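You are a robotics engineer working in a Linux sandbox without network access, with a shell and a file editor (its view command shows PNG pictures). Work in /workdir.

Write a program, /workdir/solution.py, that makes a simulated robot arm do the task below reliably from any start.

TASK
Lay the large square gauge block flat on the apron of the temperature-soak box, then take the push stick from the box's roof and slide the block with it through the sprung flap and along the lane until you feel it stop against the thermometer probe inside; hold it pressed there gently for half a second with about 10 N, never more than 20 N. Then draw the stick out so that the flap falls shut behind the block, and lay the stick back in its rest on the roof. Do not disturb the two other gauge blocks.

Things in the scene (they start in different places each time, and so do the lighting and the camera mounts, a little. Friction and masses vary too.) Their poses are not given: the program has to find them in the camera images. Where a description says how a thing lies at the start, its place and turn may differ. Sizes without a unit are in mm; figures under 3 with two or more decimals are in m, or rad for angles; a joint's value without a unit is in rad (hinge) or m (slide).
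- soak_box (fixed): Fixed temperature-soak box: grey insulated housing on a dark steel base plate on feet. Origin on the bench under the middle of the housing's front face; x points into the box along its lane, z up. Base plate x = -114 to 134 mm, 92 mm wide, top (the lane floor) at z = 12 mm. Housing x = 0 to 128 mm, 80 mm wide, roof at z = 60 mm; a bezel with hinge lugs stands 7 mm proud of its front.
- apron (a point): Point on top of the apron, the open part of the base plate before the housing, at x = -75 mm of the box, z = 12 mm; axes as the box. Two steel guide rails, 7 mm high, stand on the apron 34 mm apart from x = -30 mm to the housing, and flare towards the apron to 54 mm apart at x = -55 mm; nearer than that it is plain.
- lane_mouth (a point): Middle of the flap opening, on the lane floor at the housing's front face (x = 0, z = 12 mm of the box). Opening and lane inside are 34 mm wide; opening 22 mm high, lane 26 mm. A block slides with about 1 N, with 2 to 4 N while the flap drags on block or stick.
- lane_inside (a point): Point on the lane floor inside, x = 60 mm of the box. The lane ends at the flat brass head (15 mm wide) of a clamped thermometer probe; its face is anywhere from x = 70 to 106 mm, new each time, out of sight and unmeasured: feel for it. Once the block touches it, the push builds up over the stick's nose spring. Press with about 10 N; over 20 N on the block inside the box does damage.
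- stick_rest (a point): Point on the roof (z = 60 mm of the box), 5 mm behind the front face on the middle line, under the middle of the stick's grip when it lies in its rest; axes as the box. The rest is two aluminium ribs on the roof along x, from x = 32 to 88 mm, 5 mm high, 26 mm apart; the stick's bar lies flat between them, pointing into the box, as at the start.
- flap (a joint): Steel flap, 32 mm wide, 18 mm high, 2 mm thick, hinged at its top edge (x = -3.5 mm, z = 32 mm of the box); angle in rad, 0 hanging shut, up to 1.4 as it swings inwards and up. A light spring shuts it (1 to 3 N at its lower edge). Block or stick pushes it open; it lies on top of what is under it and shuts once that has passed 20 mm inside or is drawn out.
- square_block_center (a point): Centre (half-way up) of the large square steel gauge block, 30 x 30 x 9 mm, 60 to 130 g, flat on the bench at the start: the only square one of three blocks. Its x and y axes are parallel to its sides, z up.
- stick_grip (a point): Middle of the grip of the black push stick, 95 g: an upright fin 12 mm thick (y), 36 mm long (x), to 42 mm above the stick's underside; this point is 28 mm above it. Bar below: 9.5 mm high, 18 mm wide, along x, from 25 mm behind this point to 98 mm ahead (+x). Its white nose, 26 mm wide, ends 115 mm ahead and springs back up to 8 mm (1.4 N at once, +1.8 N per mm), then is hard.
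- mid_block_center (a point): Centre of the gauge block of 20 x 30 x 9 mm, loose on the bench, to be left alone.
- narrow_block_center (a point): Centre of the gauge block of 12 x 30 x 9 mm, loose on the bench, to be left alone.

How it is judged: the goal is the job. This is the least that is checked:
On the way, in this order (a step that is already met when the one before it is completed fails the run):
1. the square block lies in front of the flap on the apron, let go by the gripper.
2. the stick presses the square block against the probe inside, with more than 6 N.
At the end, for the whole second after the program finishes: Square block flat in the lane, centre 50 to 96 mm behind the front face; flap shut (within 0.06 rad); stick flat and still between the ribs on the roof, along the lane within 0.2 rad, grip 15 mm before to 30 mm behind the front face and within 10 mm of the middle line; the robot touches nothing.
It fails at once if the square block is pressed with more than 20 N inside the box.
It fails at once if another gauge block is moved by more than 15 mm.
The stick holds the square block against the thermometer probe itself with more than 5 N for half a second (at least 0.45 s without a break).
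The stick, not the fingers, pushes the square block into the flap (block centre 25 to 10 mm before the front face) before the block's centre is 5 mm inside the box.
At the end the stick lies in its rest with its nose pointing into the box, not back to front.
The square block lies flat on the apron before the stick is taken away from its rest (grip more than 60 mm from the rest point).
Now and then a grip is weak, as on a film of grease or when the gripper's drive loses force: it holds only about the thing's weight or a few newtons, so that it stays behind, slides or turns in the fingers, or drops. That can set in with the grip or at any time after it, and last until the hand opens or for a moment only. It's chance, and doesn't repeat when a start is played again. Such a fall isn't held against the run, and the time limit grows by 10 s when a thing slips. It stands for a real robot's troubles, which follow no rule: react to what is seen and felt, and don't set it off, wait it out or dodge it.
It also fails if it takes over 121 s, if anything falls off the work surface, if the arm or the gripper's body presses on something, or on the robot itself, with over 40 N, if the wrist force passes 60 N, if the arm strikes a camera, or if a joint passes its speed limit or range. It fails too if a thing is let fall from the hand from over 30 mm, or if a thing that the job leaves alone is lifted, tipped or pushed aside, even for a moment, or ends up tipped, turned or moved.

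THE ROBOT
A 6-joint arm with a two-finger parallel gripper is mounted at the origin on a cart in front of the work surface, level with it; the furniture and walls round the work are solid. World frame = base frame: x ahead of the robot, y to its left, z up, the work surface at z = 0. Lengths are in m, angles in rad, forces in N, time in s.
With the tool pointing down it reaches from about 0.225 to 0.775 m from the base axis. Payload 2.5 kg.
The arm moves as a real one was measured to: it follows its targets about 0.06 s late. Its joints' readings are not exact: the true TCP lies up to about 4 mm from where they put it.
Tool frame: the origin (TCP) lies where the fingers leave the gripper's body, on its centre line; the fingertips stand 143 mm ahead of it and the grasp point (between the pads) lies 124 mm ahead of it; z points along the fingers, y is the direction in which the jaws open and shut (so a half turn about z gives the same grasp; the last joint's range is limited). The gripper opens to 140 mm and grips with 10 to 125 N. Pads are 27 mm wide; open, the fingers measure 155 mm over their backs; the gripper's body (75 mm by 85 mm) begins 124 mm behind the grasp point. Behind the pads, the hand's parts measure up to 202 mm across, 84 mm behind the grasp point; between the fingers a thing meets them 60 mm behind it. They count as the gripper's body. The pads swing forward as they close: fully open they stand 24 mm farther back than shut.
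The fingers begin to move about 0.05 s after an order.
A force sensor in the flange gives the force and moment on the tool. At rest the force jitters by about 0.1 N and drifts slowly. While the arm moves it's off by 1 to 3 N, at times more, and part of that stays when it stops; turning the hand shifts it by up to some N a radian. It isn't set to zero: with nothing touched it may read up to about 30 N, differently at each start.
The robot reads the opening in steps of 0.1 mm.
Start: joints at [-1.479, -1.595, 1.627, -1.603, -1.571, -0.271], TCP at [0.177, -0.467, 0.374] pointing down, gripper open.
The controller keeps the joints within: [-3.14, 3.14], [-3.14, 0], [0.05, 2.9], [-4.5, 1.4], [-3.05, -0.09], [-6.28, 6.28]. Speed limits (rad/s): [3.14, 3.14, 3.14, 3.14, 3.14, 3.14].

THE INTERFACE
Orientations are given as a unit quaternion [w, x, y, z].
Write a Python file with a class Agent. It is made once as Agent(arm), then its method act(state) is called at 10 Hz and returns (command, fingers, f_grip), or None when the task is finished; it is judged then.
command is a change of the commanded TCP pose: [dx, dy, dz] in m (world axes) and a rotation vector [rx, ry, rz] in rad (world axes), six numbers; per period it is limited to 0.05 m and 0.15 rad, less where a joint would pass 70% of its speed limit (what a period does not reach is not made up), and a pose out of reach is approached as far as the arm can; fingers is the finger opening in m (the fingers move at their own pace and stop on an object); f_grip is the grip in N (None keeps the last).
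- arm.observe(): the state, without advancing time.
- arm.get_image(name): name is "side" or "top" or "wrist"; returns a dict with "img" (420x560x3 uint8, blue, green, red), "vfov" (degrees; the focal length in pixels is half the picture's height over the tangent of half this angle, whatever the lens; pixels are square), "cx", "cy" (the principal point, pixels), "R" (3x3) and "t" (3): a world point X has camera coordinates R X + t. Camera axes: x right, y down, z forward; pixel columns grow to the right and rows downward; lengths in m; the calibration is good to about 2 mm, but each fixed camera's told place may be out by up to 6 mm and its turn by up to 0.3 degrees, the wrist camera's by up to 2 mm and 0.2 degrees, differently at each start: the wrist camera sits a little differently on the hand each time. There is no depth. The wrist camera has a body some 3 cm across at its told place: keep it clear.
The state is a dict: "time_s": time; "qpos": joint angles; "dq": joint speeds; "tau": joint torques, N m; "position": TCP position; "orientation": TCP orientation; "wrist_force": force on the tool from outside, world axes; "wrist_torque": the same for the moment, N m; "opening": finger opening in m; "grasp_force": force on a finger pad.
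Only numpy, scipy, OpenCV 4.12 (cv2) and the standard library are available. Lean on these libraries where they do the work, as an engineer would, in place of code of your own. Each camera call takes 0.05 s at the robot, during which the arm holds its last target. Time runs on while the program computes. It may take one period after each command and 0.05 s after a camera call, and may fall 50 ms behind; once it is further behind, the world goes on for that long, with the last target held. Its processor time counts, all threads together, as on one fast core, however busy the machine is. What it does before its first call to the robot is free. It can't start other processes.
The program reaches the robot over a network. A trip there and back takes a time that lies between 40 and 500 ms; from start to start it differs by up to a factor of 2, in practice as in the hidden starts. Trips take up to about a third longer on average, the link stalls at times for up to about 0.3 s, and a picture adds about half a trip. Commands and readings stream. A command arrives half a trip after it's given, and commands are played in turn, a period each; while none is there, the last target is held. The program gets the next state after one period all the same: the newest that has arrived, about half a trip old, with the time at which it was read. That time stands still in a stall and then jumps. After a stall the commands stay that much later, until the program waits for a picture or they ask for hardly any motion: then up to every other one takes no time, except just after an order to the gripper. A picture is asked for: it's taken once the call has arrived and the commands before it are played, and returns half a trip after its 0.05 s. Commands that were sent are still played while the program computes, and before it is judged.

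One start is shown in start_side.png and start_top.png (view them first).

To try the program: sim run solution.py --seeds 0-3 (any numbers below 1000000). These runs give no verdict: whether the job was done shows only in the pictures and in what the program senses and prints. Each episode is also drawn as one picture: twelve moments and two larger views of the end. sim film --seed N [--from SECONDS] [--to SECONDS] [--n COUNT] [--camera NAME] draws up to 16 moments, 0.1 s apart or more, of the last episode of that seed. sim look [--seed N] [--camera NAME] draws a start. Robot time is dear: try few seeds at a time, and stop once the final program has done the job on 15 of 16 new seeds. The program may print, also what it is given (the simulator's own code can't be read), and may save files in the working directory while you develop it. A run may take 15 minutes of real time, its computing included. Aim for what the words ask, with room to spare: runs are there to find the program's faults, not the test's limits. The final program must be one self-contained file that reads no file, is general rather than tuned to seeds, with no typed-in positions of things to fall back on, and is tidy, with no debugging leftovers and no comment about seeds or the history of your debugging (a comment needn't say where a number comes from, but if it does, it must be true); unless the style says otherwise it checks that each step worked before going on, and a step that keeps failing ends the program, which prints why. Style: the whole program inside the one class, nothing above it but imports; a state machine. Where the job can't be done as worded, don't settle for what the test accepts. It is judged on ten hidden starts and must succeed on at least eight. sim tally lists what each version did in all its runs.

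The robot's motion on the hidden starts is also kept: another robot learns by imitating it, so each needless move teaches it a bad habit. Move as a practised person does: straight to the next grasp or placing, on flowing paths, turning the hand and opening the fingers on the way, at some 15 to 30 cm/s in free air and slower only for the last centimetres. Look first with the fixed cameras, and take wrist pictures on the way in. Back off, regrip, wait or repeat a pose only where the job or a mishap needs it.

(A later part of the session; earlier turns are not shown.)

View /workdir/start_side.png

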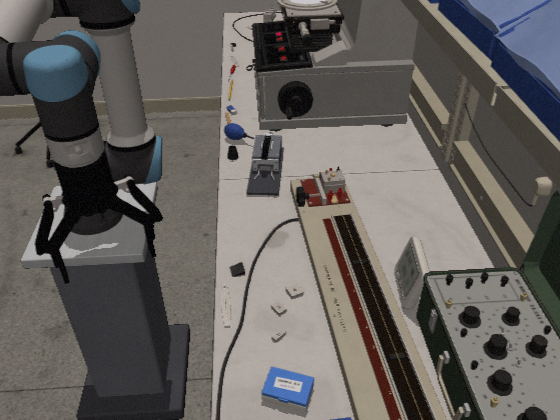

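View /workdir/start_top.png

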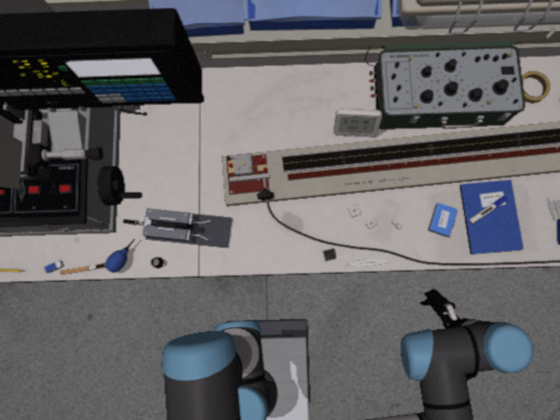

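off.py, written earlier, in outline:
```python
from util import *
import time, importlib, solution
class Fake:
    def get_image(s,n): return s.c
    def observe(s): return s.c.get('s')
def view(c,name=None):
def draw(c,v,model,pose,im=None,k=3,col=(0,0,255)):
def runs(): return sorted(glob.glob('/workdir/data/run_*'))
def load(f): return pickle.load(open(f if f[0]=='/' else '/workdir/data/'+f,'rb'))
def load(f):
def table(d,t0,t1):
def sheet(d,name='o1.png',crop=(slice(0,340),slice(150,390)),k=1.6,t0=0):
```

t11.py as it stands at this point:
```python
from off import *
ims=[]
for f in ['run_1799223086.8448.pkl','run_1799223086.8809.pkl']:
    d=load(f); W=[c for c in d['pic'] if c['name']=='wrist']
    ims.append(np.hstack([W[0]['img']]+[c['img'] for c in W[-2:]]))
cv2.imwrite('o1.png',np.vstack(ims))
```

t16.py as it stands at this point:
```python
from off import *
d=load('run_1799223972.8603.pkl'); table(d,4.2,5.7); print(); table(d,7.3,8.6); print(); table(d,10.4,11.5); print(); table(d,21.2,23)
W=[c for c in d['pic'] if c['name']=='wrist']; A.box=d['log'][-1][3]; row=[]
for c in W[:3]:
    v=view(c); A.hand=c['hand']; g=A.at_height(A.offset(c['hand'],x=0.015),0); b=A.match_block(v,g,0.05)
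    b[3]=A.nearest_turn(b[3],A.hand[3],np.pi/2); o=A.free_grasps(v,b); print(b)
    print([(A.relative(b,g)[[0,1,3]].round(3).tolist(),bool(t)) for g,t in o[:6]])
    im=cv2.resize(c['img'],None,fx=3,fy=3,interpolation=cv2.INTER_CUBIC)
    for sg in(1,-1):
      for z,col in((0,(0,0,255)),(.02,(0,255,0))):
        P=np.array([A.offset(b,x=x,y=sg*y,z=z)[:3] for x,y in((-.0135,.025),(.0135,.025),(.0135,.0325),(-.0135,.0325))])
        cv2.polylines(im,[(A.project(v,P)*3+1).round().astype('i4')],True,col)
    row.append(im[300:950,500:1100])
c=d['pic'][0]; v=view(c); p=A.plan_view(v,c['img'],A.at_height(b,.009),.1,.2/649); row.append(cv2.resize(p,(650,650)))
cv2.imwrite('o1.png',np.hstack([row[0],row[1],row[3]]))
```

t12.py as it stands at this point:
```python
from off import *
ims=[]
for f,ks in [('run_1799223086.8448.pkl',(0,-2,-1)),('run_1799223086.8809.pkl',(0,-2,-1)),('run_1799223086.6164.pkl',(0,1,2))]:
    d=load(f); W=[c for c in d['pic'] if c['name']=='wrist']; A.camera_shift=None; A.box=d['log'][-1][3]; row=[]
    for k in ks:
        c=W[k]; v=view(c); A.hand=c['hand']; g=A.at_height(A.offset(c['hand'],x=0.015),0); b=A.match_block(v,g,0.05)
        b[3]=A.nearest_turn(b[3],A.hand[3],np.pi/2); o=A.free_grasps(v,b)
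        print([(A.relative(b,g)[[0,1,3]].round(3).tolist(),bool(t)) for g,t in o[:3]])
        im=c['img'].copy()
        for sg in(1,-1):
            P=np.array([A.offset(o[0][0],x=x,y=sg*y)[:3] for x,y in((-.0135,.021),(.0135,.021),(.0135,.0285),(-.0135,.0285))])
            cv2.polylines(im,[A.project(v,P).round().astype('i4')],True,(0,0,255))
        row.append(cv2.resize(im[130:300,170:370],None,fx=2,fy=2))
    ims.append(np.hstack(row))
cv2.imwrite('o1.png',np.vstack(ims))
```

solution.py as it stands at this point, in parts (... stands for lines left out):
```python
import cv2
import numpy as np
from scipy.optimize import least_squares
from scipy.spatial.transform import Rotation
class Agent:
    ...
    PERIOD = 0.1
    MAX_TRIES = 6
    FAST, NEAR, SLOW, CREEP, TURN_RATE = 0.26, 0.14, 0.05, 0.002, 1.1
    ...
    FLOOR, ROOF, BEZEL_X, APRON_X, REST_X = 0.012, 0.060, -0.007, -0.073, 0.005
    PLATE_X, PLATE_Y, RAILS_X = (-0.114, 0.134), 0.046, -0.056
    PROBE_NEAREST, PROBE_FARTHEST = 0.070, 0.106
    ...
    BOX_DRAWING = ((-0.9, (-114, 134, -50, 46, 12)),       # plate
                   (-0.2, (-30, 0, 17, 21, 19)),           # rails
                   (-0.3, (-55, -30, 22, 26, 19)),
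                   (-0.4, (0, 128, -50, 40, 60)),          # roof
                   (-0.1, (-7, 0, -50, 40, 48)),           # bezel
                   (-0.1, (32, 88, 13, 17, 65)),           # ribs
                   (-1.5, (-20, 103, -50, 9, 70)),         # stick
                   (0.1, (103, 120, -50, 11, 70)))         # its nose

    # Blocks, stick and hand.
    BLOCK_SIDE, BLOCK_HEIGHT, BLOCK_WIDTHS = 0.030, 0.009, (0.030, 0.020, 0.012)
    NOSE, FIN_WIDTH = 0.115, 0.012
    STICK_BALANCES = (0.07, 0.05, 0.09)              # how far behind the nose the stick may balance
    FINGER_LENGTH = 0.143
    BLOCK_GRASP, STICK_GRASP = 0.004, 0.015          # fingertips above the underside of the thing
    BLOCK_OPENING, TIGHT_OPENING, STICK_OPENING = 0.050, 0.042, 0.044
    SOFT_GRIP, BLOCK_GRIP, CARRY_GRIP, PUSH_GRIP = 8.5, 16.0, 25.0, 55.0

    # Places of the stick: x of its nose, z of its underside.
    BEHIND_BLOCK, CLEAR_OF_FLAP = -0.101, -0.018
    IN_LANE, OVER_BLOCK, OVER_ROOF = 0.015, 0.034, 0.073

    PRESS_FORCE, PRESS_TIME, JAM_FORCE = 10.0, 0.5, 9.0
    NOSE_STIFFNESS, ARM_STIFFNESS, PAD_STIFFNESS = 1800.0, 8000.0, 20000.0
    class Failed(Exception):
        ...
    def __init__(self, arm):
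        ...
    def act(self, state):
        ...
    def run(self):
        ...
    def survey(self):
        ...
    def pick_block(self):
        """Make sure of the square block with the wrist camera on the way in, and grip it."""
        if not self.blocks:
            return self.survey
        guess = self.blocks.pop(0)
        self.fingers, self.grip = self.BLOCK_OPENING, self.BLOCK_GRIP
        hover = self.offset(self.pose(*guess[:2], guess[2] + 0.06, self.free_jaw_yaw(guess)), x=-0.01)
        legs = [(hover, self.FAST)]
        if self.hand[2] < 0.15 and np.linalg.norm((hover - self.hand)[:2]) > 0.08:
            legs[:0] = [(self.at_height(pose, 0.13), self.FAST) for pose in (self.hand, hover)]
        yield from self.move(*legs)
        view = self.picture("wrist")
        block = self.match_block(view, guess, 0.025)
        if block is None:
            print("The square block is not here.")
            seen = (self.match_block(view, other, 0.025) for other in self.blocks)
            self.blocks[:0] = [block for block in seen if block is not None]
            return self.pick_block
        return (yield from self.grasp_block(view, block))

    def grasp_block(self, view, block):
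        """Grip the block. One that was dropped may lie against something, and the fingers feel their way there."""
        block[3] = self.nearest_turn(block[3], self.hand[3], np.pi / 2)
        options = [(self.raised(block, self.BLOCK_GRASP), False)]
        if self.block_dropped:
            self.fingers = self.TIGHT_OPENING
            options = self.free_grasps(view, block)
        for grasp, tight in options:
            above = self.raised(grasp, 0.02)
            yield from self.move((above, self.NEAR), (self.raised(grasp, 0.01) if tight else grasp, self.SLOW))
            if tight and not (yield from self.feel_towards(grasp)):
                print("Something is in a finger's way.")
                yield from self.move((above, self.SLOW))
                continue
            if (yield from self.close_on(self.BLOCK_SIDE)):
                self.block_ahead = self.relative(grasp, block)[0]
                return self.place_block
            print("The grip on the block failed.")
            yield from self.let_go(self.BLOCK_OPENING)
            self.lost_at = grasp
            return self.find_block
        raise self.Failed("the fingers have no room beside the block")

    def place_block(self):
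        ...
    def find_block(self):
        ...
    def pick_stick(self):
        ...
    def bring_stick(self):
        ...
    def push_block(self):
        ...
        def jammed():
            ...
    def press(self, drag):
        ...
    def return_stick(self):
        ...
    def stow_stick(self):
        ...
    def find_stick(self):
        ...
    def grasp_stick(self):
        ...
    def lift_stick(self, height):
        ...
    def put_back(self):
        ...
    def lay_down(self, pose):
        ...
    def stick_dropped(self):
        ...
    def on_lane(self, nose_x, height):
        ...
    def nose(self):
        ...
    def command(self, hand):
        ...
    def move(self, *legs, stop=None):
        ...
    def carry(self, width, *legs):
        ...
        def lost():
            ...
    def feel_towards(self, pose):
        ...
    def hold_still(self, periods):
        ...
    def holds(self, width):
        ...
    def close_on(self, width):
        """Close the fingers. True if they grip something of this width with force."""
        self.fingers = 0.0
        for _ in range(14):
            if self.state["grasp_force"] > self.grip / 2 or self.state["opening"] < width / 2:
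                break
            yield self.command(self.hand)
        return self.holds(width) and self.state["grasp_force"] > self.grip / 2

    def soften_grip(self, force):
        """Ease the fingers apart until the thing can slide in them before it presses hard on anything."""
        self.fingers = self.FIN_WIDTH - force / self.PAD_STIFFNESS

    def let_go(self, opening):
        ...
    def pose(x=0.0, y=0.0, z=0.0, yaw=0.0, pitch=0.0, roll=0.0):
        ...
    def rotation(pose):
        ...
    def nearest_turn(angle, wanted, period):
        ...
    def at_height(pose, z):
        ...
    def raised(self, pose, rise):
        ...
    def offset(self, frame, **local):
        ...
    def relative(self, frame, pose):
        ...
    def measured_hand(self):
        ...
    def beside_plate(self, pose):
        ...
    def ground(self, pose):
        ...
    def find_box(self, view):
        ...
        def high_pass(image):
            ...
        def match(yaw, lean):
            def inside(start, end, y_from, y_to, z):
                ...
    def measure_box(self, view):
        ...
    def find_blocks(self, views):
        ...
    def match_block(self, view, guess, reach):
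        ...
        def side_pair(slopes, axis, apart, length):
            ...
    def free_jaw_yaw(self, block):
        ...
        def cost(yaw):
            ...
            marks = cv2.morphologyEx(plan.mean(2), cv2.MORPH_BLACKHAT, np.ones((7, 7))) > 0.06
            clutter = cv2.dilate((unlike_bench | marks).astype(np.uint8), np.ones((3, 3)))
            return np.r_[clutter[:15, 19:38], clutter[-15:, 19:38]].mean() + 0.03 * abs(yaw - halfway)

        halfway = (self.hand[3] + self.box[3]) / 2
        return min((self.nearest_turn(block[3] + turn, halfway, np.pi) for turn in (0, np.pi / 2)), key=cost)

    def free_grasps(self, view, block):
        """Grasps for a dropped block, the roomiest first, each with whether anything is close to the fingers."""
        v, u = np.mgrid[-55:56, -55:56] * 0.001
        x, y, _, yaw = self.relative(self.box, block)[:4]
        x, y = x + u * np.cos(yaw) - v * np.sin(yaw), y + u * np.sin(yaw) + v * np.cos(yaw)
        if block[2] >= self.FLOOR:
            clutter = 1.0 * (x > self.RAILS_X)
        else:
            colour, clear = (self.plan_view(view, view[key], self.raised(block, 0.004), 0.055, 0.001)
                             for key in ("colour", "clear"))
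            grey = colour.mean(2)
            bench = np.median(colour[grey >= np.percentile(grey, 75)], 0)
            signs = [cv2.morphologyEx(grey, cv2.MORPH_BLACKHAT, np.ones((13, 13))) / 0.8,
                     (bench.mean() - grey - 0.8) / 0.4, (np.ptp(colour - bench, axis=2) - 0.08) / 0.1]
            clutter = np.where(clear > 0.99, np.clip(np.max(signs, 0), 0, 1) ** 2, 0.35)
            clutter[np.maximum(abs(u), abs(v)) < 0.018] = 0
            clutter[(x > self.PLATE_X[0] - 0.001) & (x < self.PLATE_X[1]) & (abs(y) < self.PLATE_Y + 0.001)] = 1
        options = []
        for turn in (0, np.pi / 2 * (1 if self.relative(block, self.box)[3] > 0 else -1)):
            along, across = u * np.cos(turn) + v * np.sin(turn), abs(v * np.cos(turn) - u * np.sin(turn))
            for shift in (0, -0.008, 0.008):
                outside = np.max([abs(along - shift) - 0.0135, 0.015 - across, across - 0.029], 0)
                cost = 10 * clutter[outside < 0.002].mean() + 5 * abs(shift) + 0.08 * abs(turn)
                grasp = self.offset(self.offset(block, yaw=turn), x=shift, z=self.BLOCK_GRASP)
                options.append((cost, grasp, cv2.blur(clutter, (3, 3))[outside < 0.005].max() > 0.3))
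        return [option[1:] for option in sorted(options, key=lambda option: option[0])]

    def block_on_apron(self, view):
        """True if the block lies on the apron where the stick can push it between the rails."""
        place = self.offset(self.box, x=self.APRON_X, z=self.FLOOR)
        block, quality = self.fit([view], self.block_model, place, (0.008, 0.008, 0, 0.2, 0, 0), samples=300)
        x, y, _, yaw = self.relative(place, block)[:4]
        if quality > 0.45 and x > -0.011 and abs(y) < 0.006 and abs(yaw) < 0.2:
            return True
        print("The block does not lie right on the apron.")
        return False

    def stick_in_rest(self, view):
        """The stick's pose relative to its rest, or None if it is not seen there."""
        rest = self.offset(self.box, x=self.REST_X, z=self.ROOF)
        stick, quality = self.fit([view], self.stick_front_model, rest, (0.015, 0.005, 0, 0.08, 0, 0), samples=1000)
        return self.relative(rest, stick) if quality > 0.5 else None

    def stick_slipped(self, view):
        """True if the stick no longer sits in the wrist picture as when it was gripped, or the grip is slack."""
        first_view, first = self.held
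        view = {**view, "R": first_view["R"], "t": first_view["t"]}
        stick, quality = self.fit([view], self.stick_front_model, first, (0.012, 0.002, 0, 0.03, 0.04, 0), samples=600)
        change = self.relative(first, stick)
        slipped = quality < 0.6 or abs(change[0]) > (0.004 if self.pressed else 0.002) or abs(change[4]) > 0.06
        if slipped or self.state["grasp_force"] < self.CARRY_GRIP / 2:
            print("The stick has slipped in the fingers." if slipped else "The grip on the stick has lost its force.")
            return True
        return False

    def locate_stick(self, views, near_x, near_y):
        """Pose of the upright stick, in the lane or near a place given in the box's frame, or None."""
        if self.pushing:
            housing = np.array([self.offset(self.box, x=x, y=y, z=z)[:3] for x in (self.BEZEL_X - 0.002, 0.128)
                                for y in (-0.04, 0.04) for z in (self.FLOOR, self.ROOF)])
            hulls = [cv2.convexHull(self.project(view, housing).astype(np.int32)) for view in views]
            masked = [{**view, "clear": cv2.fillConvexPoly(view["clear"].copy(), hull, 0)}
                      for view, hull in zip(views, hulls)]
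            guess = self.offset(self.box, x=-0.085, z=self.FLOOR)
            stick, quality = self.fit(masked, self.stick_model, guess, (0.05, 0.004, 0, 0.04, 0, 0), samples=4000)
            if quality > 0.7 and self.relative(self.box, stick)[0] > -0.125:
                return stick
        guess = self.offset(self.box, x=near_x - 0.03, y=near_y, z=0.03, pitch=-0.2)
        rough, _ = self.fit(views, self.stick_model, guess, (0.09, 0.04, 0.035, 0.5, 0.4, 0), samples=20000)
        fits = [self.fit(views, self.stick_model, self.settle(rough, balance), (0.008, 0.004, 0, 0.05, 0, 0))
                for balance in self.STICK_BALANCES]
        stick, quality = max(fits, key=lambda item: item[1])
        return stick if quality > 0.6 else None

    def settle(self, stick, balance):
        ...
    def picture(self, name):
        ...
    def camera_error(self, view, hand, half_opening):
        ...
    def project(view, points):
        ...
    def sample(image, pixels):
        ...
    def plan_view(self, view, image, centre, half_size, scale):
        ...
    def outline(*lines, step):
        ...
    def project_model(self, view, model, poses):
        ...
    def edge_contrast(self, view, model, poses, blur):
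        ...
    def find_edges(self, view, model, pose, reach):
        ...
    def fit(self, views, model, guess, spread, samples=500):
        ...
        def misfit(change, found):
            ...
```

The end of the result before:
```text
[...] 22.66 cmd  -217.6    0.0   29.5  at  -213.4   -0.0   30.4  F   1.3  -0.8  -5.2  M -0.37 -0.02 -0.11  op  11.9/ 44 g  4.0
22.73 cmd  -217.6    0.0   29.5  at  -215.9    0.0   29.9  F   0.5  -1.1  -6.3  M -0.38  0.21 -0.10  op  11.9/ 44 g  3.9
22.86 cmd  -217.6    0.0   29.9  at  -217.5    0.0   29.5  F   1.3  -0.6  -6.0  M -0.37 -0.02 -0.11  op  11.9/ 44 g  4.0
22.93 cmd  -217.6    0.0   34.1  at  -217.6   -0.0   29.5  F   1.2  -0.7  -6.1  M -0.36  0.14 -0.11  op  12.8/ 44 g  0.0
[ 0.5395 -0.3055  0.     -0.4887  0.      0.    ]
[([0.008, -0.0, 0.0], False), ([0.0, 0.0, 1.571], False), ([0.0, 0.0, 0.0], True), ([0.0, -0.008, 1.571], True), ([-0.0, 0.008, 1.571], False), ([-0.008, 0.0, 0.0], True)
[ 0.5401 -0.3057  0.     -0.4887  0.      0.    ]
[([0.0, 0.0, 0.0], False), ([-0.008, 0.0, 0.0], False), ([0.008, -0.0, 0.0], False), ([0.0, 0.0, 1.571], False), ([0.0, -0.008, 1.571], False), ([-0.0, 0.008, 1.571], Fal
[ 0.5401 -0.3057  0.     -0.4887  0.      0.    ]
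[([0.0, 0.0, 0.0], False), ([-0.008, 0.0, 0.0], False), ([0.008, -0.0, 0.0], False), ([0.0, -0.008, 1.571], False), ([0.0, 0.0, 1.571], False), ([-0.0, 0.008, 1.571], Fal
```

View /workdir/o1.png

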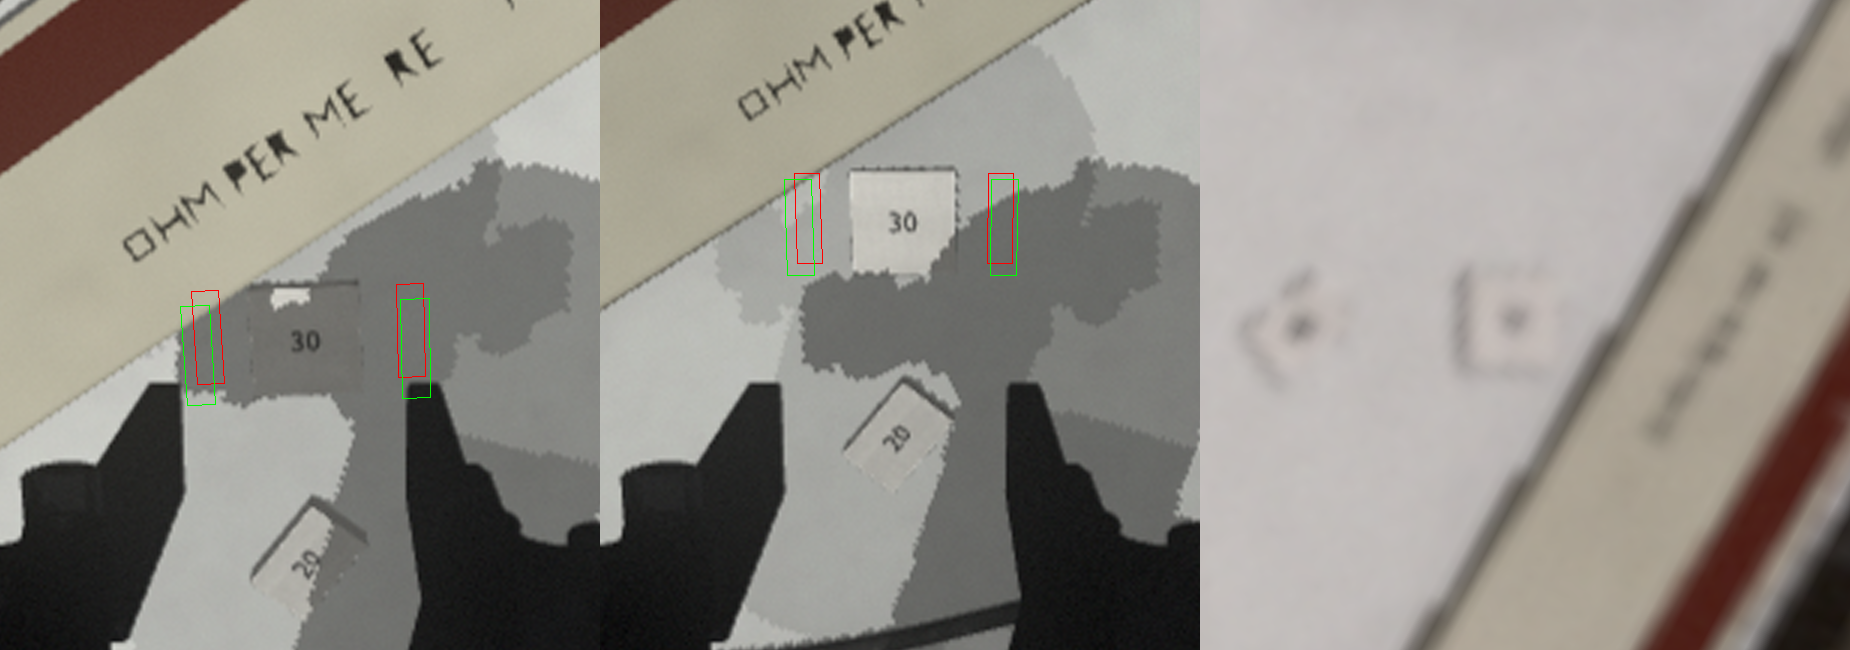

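```bash
cd /workdir && cat > t17.py <<'E'
from off import *
V=[];seen=set()
for f in runs():
    d=load(f); W=[c for c in d['pic'] if c['name']=='wrist']
    if not W or W[0].get('hand') is None or not d['log'] or len(W[0]['hand'])!=6: continue
    k=tuple(d['pic'][0]['t'].round(5))
    if k in seen: continue
    c=W[0]; A.camera_shift=None; v=view(c); b=A.match_block(v,A.at_height(A.offset(c['hand'],x=0.01),0),0.03)
    if b is None: continue
    seen.add(k); b[3]=A.nearest_turn(b[3],c['hand'][3],np.pi/2); V.append((f,c,v,b,d['log'][-1][3]))
pickle.dump(V,open('data/V.pk','wb')); print(len(V))
ims=[]
for f,c,v,b,box in V:
    col=A.plan_view(v,v['colour'],A.raised(b,.004),.07,.001); im=A.plan_view(v,c['img'],A.raised(b,.004),.07,.001)
    col=cv2.GaussianBlur(col,(0,0),1); ch=col-col.mean(2,keepdims=True); ref=np.median(ch[50:91,50:91],(0,1))
    m=np.ptp(ch-ref,axis=2); ims.append(np.vstack([im,cv2.applyColorMap(np.uint8(np.clip(m/.2,0,1)*255),cv2.COLORMAP_JET)]))
ims+=[ims[0]*0]*(-len(ims)%9)
cv2.imwrite('o1.png',cv2.resize(np.vstack([np.hstack(ims[i:i+9]) for i in range(0,len(ims),9)]),None,fx=1.4,fy=1.4))
S=pickle.load(open('data/S.pk','rb')); print(type(S),len(S),[type(x) for x in S[0]])
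E
python3 t17.py; cat t9.py
```

View /workdir/o1.png

```text
20
<class 'list'> 46 [<class 'dict'>, <class 'dict'>]
from off import *
src=open('solution.py').read().replace('            cv2.circle(best','            self.sc+=[best.max()]*(len(blocks)-len(self.sc))\n            cv2.circle(best'); ns={}; exec(src,ns); A=ns['Agent'](F)
S=pickle.load(open('data/S.pk','rb')); ims=[]
for k,s in enumerate(S):
    V=[view(c) for c in s]; A.box=A.find_box(V[0]); t=time.process_time(); A.sc=[]; r=A.find_blocks(V); print(k,'%.2f'%(time.process_time()-t),' | '.join('%.2f (%.2f,%.2f)'%(q,*x[:2]) for q,x in zip(A.sc,r)))
    im=ortho(s[1],.39,.58,-.53,-.17,.009,.00115); cv2.putText(im,str(k),(2,14),0,.5,(0,0,255))
    A.overview=V[0]; A.state=s[0]["s"]; A.hand=A.measured_hand(); r[0][3]=A.free_jaw_yaw(r[0]); q=[A.offset(r[0],y=y) for y in(-.04,.04)]; cv2.line(im,*[(int((-.17-p[1])/.00115),int((.58-p[0])/.00115)) for p in q],(255,0,0))
    for n,(x,y,_,a,*_) in enumerate(r):
        P=np.array([[1,1],[1,-1],[-1,-1],[-1,1]])*.02@np.array([[np.cos(a),np.sin(a)],[-np.sin(a),np.cos(a)]])+[x,y]
        cv2.polylines(im,[np.c_[(-.17-P[:,1])/.00115,(.58-P[:,0])/.00115].round().astype('i4')],True,(0,0,255) if n==0 else (0,200,0))
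    ims.append(im)
ims+=[ims[0]*0]*(-len(ims)%6)
cv2.imwrite('o1.png',np.vstack([np.hstack(ims[i:i+6]) for i in range(0,len(ims),6)]))
```

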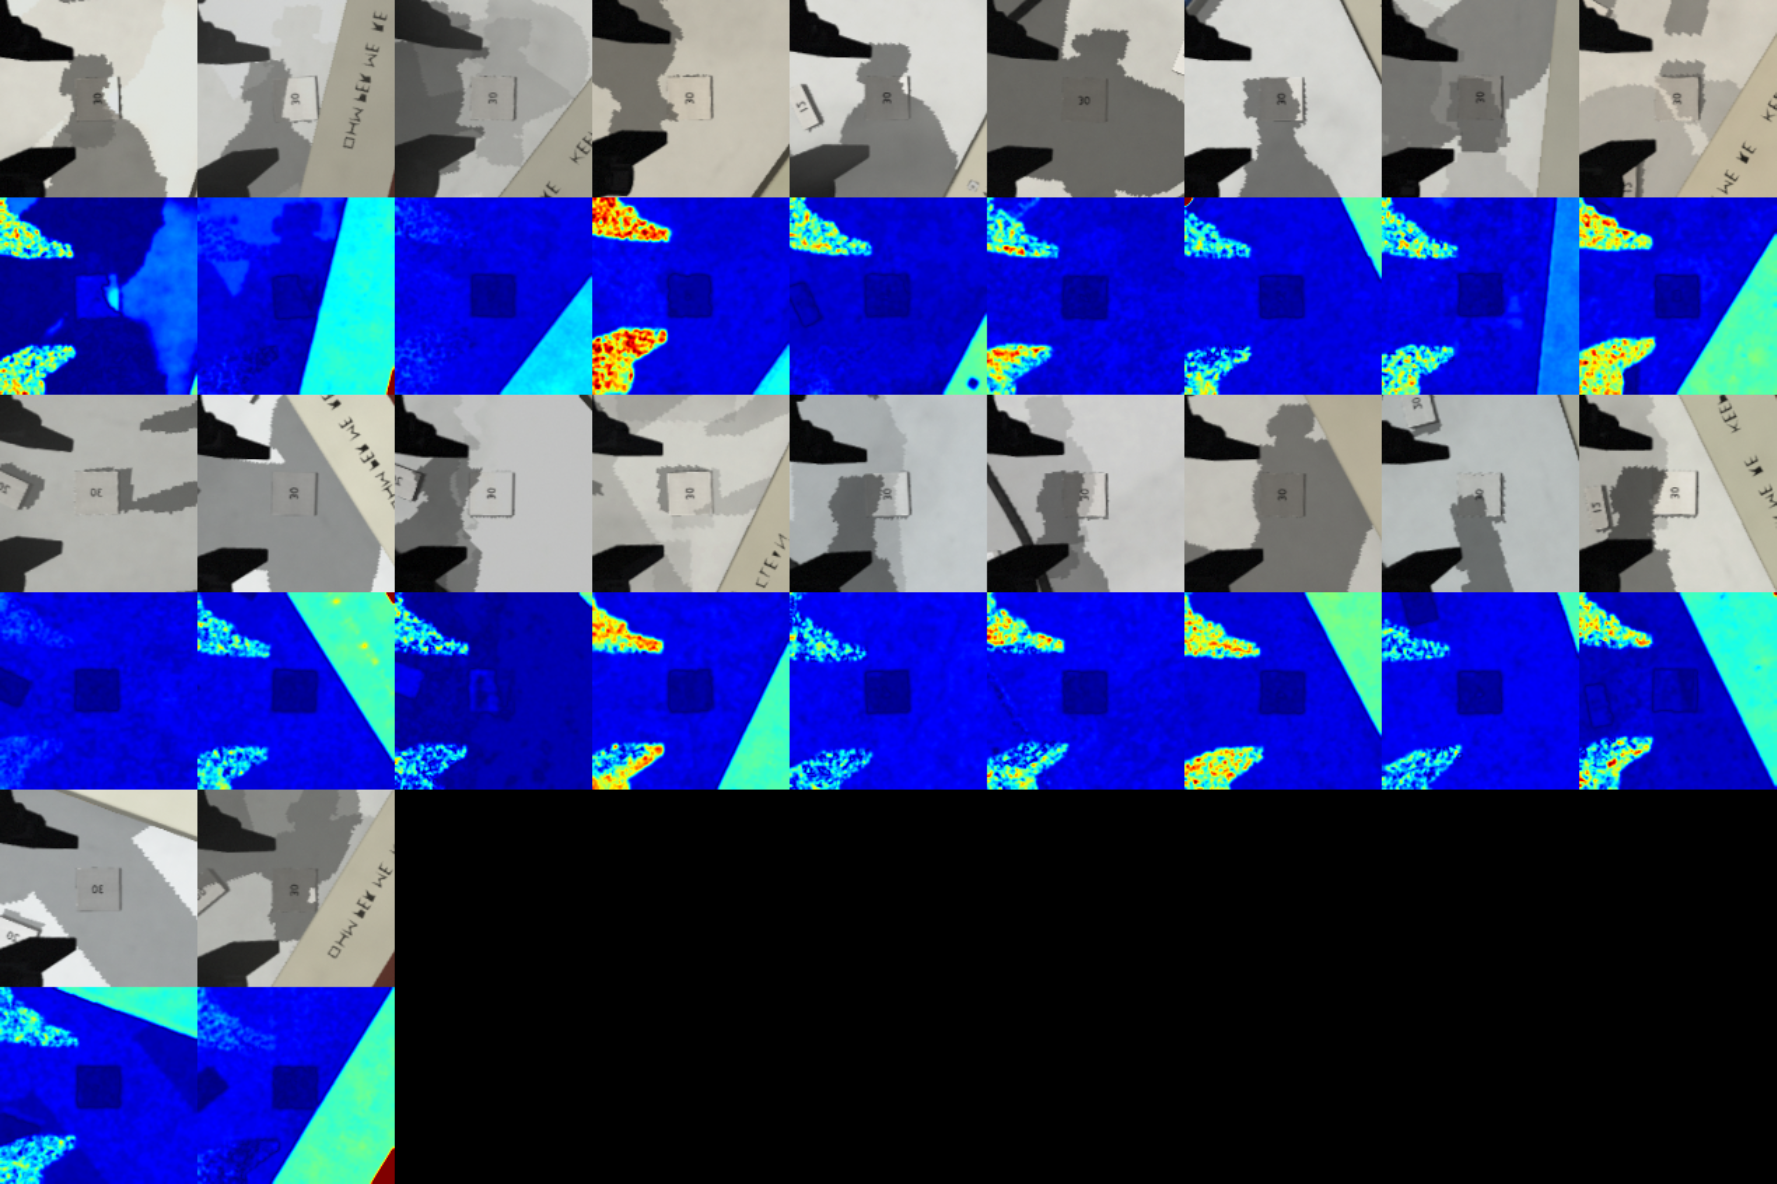

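```bash
cd /workdir && cp solution.py sol_v15.py && python3 - <<'E'
s=open('solution.py').read()
def rep(a,b):
    global s
    assert s.count(a)==1,a
    s=s.replace(a,b)
i=s.index('    def grasp_block('); j=s.index('            if (yield from self.close_on(self.BLOCK_SIDE)):')
s=s[:i]+'''    def grasp_block(self, view, block):
        """Grip the block where the fingers have most room; beside a dropped block they feel their way down."""
        block[3] = self.nearest_turn(block[3], self.hand[3], np.pi / 2)
        self.fingers = self.BLOCK_OPENING
        for grasp, tight in self.free_grasps(view, block):
            careful = tight and self.block_dropped
            above = self.raised(grasp, self.NEIGHBOUR_HEIGHT)
            yield from self.move((above, self.NEAR), (self.raised(grasp, 0.02), self.NEAR),
                                 (self.raised(grasp, 0.01) if careful else grasp, self.SLOW))
            if careful and not (yield from self.feel_towards(grasp)):
                print("Something is in a finger's way.")
                yield from self.move((above, self.NEAR))
                continue
'''+s[j:]
rep("self.fingers, self.grip = self.BLOCK_OPENING, self.BLOCK_GRIP\n","self.fingers, self.grip = self.LOOK_OPENING, self.BLOCK_GRIP\n")
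rep("BLOCK_OPENING, TIGHT_OPENING, STICK_OPENING = 0.050, 0.042, 0.044","LOOK_OPENING, BLOCK_OPENING, STICK_OPENING = 0.050, 0.042, 0.044")
rep("    FINGER_LENGTH = 0.143\n","    FINGER_LENGTH = 0.143\n    NEIGHBOUR_HEIGHT = 0.038                         # of the tallest things that may stand close to the block\n")
i=s.index('    def free_grasps('); j=s.index('    def block_on_apron(')
s=s[:i]+'''    def free_grasps(self, view, block):
        """Grasps for the block, the roomiest first, each with whether anything is close to the fingers."""
        v, u = np.mgrid[-55:56, -55:56] * 0.001
        clutter = self.clutter(view, block, u, v)
        options = []
        for turn in (0, np.copysign(np.pi / 2, self.relative(block, self.box)[3])):
            along, across = u * np.cos(turn) + v * np.sin(turn), abs(v * np.cos(turn) - u * np.sin(turn))
            for shift in (0, -0.005, 0.005, -0.01, 0.01):
                gap = np.max([abs(along - shift) - 0.0135, 0.015 - across, across - 0.029], 0)
                nearness = np.exp(-np.maximum(gap, 0) / 0.003)
                cost = np.sum(clutter * nearness) + 500 * abs(shift) + 20 * abs(turn)
                grasp = self.offset(self.offset(block, yaw=turn), x=shift, z=self.BLOCK_GRASP)
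                options.append((cost, grasp, cv2.blur(clutter, (3, 3))[gap < 0.005].max() > 0.3))
        return [option[1:] for option in sorted(options, key=lambda option: option[0])]

    def clutter(self, view, block, u, v):
        """How surely something stands at each point of a 1 mm grid (u, v) around the block, from 0 to 1."""
        x, y, _, yaw = self.relative(self.box, block)[:4]
        x, y = x + u * np.cos(yaw) - v * np.sin(yaw), y + u * np.sin(yaw) + v * np.cos(yaw)
        if block[2] >= self.FLOOR:
            return 1.0 * (x > self.RAILS_X)
        (low, low_clear), (high, high_clear) = (
            [cv2.GaussianBlur(self.plan_view(view, view[key], self.raised(block, z), u.max(), 0.001), (0, 0), 0.8)
             for key in ("colour", "clear")] for z in (self.BLOCK_GRASP, self.NEIGHBOUR_HEIGHT))
        ring = np.maximum(abs(u), abs(v))
        bench = np.median((low - low[..., 1:2])[(ring > 0.017) & (ring < 0.022)], 0)
        signs = []
        for colour, clear in ((low, low_clear), (high, high_clear)):
            well_exposed = (colour.max(2) < 5.57) & (colour.mean(2) > 3.8) & (clear > 0.99)
            signs.append((np.ptp(colour - bench, axis=2) - 0.025) / 0.025 * well_exposed)
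        if self.block_dropped:
            grey = low.mean(2)
            cables = cv2.morphologyEx(grey, cv2.MORPH_BLACKHAT, np.ones((13, 13))) / 0.75
            dark = (np.percentile(grey, 85) - grey - 0.8) / 0.4
            signs.append(np.where(low_clear > 0.99, np.maximum(cables, dark), 0.6))
        clutter = np.clip(np.max(signs, 0), 0, 1) ** 2 * (ring > 0.018)
        clutter[(x > self.PLATE_X[0] - 0.001) & (x < self.PLATE_X[1]) & (abs(y) < self.PLATE_Y + 0.001)] = 1
        return clutter

'''+s[j:]
rep('''            if self.state["grasp_force"] > self.grip / 2 or self.state["opening"] < width / 2:
                break
            yield self.command(self.hand)
        return self.holds(width) and self.state["grasp_force"] > self.grip / 2
''','''            if self.holds(width) and self.state["grasp_force"] > self.grip / 2:
                return True
            if self.state["opening"] < width / 2:
                break
            yield self.command(self.hand)
        return False
''')
rep('''        slipped = quality < 0.6 or abs(change[0]) > (0.004 if self.pressed else 0.002) or abs(change[4]) > 0.06
''','''        slide, tilt = (0.004, 0.06) if self.pressed else (0.002, 0.045)
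        slipped = quality < 0.6 or abs(change[0]) > slide or abs(change[4]) > tilt
''')
rep("        if self.pushing:\n            housing","        if self.pushing and near_x > -0.15:\n            housing")
rep("until the thing can slide in them","until the stick can slide in them")
open('solution.py','w').write(s)
E
cat > t18.py <<'E'
from off import *
V=pickle.load(open('data/V.pk','rb')); V=[x+(False,) for x in V]
for f,ks in [('run_1799223086.8448.pkl',(-1,)),('run_1799223310.7426.pkl',(1,2)),('run_1799223310.7893.pkl',(2,)),('run_1799223972.8603.pkl',(1,)),('run_1799223679.2935.pkl',(1,)),('run_1799223086.6164.pkl',(2,))]:
    d=load(f); W=[c for c in d['pic'] if c['name']=='wrist']; A.camera_shift=None; view(W[0])
    for k in ks:
        c=W[k]; v=view(c); b=A.match_block(v,A.at_height(A.offset(c['hand'],x=0.03),0),0.06); b[3]=A.nearest_turn(b[3],c['hand'][3],np.pi/2); V.append((f,c,v,b,d['log'][-1][3],True))
ims=[]
for f,c,v,b,box,dr in V:
    A.box=box; A.block_dropped=dr; t=time.process_time(); o=A.free_grasps(v,b); t=time.process_time()-t
    vv,u=np.mgrid[-55:56,-55:56]*.001; cl=A.clutter(v,b,u,vv)
    im=np.vstack([A.plan_view(v,c['img'],A.raised(b,.004),.055,.001),cv2.cvtColor(np.uint8(cl*255),cv2.COLOR_GRAY2BGR)]); im=cv2.resize(im,None,fx=2,fy=2)
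    g=A.relative(b,o[0][0]); print(g[[0,1,3]].round(3),o[0][1],dr,'%.2f'%t)
    for sg in(1,-1):
        P=np.array([A.offset(g,x=x,y=sg*y)[:2] for x,y in((-.0135,.021),(.0135,.021),(.0135,.0285),(-.0135,.0285))])*2000+111
        for dy in(0,222): cv2.polylines(im,[(P+[0,dy]).round().astype('i4')],True,(0,0,255))
    ims.append(im)
ims+=[ims[0]*0]*(-len(ims)%9)
cv2.imwrite('o1.png',np.vstack([np.hstack(ims[i:i+9]) for i in range(0,len(ims),9)]))
E
python3 t18.py; python3 -c "
from off import *
table(load('run_1799223972.8603.pkl'),11.5,13)" | cut -c1-90
```

View /workdir/o1.png

```text
[0. 0. 0.] False False 0.01
[-0.01 -0.    0.  ] False False 0.01
[0. 0. 0.] False False 0.01
[0. 0. 0.] False False 0.01
[0. 0. 0.] False False 0.01
[0. 0. 0.] False False 0.01
[0. 0. 0.] False False 0.01
[0. 0. 0.] False False 0.01
[-0.005  0.     0.   ] False False 0.01
[0. 0. 0.] False False 0.01
[-0.01 -0.    0.  ] False False 0.01
[0. 0. 0.] False False 0.01
[0. 0. 0.] False False 0.01
[0. 0. 0.] False False 0.01
[0. 0. 0.] False False 0.01
[0. 0. 0.] False False 0.01
[0. 0. 0.] False False 0.01
[-0.005  0.     0.   ] False False 0.01
[0. 0. 0.] False False 0.01
[-0.01 -0.    0.  ] True False 0.01
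[0.    0.005 1.571] False True 0.01
[-0.     0.01   1.571] False True 0.01
[ 0.005 -0.     0.   ] False True 0.01
[-0.01 -0.    0.  ] True True 0.01
[-0.01 -0.    0.  ] False True 0.01
[0. 0. 0.] False True 0.01
[0.01 0.   0.  ] True True 0.01
11.58 cmd  -433.7 -107.8   28.3  at  -439.9 -110.4    4.3  F   0.0   0.0   0.0  M  0.00  0
11.68 cmd  -419.6 -101.8   31.9  at  -439.9 -110.4    4.3  F   0.2  -0.3   0.1  M  0.01 -0
11.78 cmd  -401.3  -94.1   32.3  at  -439.9 -110.4    4.3  F  -0.3  -1.2  -2.9  M -0.37  0
11.88 cmd  -382.7  -86.2   32.4  at  -439.6 -110.1    5.7  F  -0.3  -1.1  -5.5  M -0.35 -0
11.97 cmd  -364.1  -78.4   32.6  at  -439.4 -109.9   11.0  F  -0.2  -1.1  -5.5  M -0.35 -0
12.07 cmd  -345.5  -70.5   32.7  at  -437.6 -109.3   21.1  F  -0.9  -1.6  -5.3  M -0.41  0
12.18 cmd  -326.9  -62.6   32.8  at  -428.8 -105.7   29.7  F  -1.1  -2.0  -4.0  M -0.43  0
12.28 cmd  -308.3  -54.8   33.0  at  -413.0  -99.0   32.1  F  -1.6  -1.3  -3.1  M -0.40  0
12.37 cmd  -289.7  -46.9   33.1  at  -397.6  -92.5   32.3  F   1.1  -1.3  -5.3  M -0.37 -0
12.47 cmd  -271.1  -39.0   33.3  at  -377.3  -84.0   32.4  F   0.5  -2.5  -6.0  M -0.37 -0
12.57 cmd  -252.5  -31.2   33.4  at  -360.3  -76.7   32.5  F  -0.3  -1.9  -4.2  M -0.36 -0
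12.67 cmd  -233.9  -23.3   33.5  at  -341.7  -68.9   32.7  F   1.4  -2.3  -4.5  M -0.36 -0
12.78 cmd  -215.3  -15.4   33.7  at  -320.0  -59.7   32.9  F   1.5  -1.6  -4.1  M -0.38 -0
12.88 cmd  -196.7   -7.6   33.8  at  -301.4  -51.8   33.0  F   1.0  -2.2  -4.5  M -0.38 -0
12.97 cmd  -177.0   -0.8   33.9  at  -284.3  -44.6   33.1  F   2.1  -2.0  -5.1  M -0.37 -0
```

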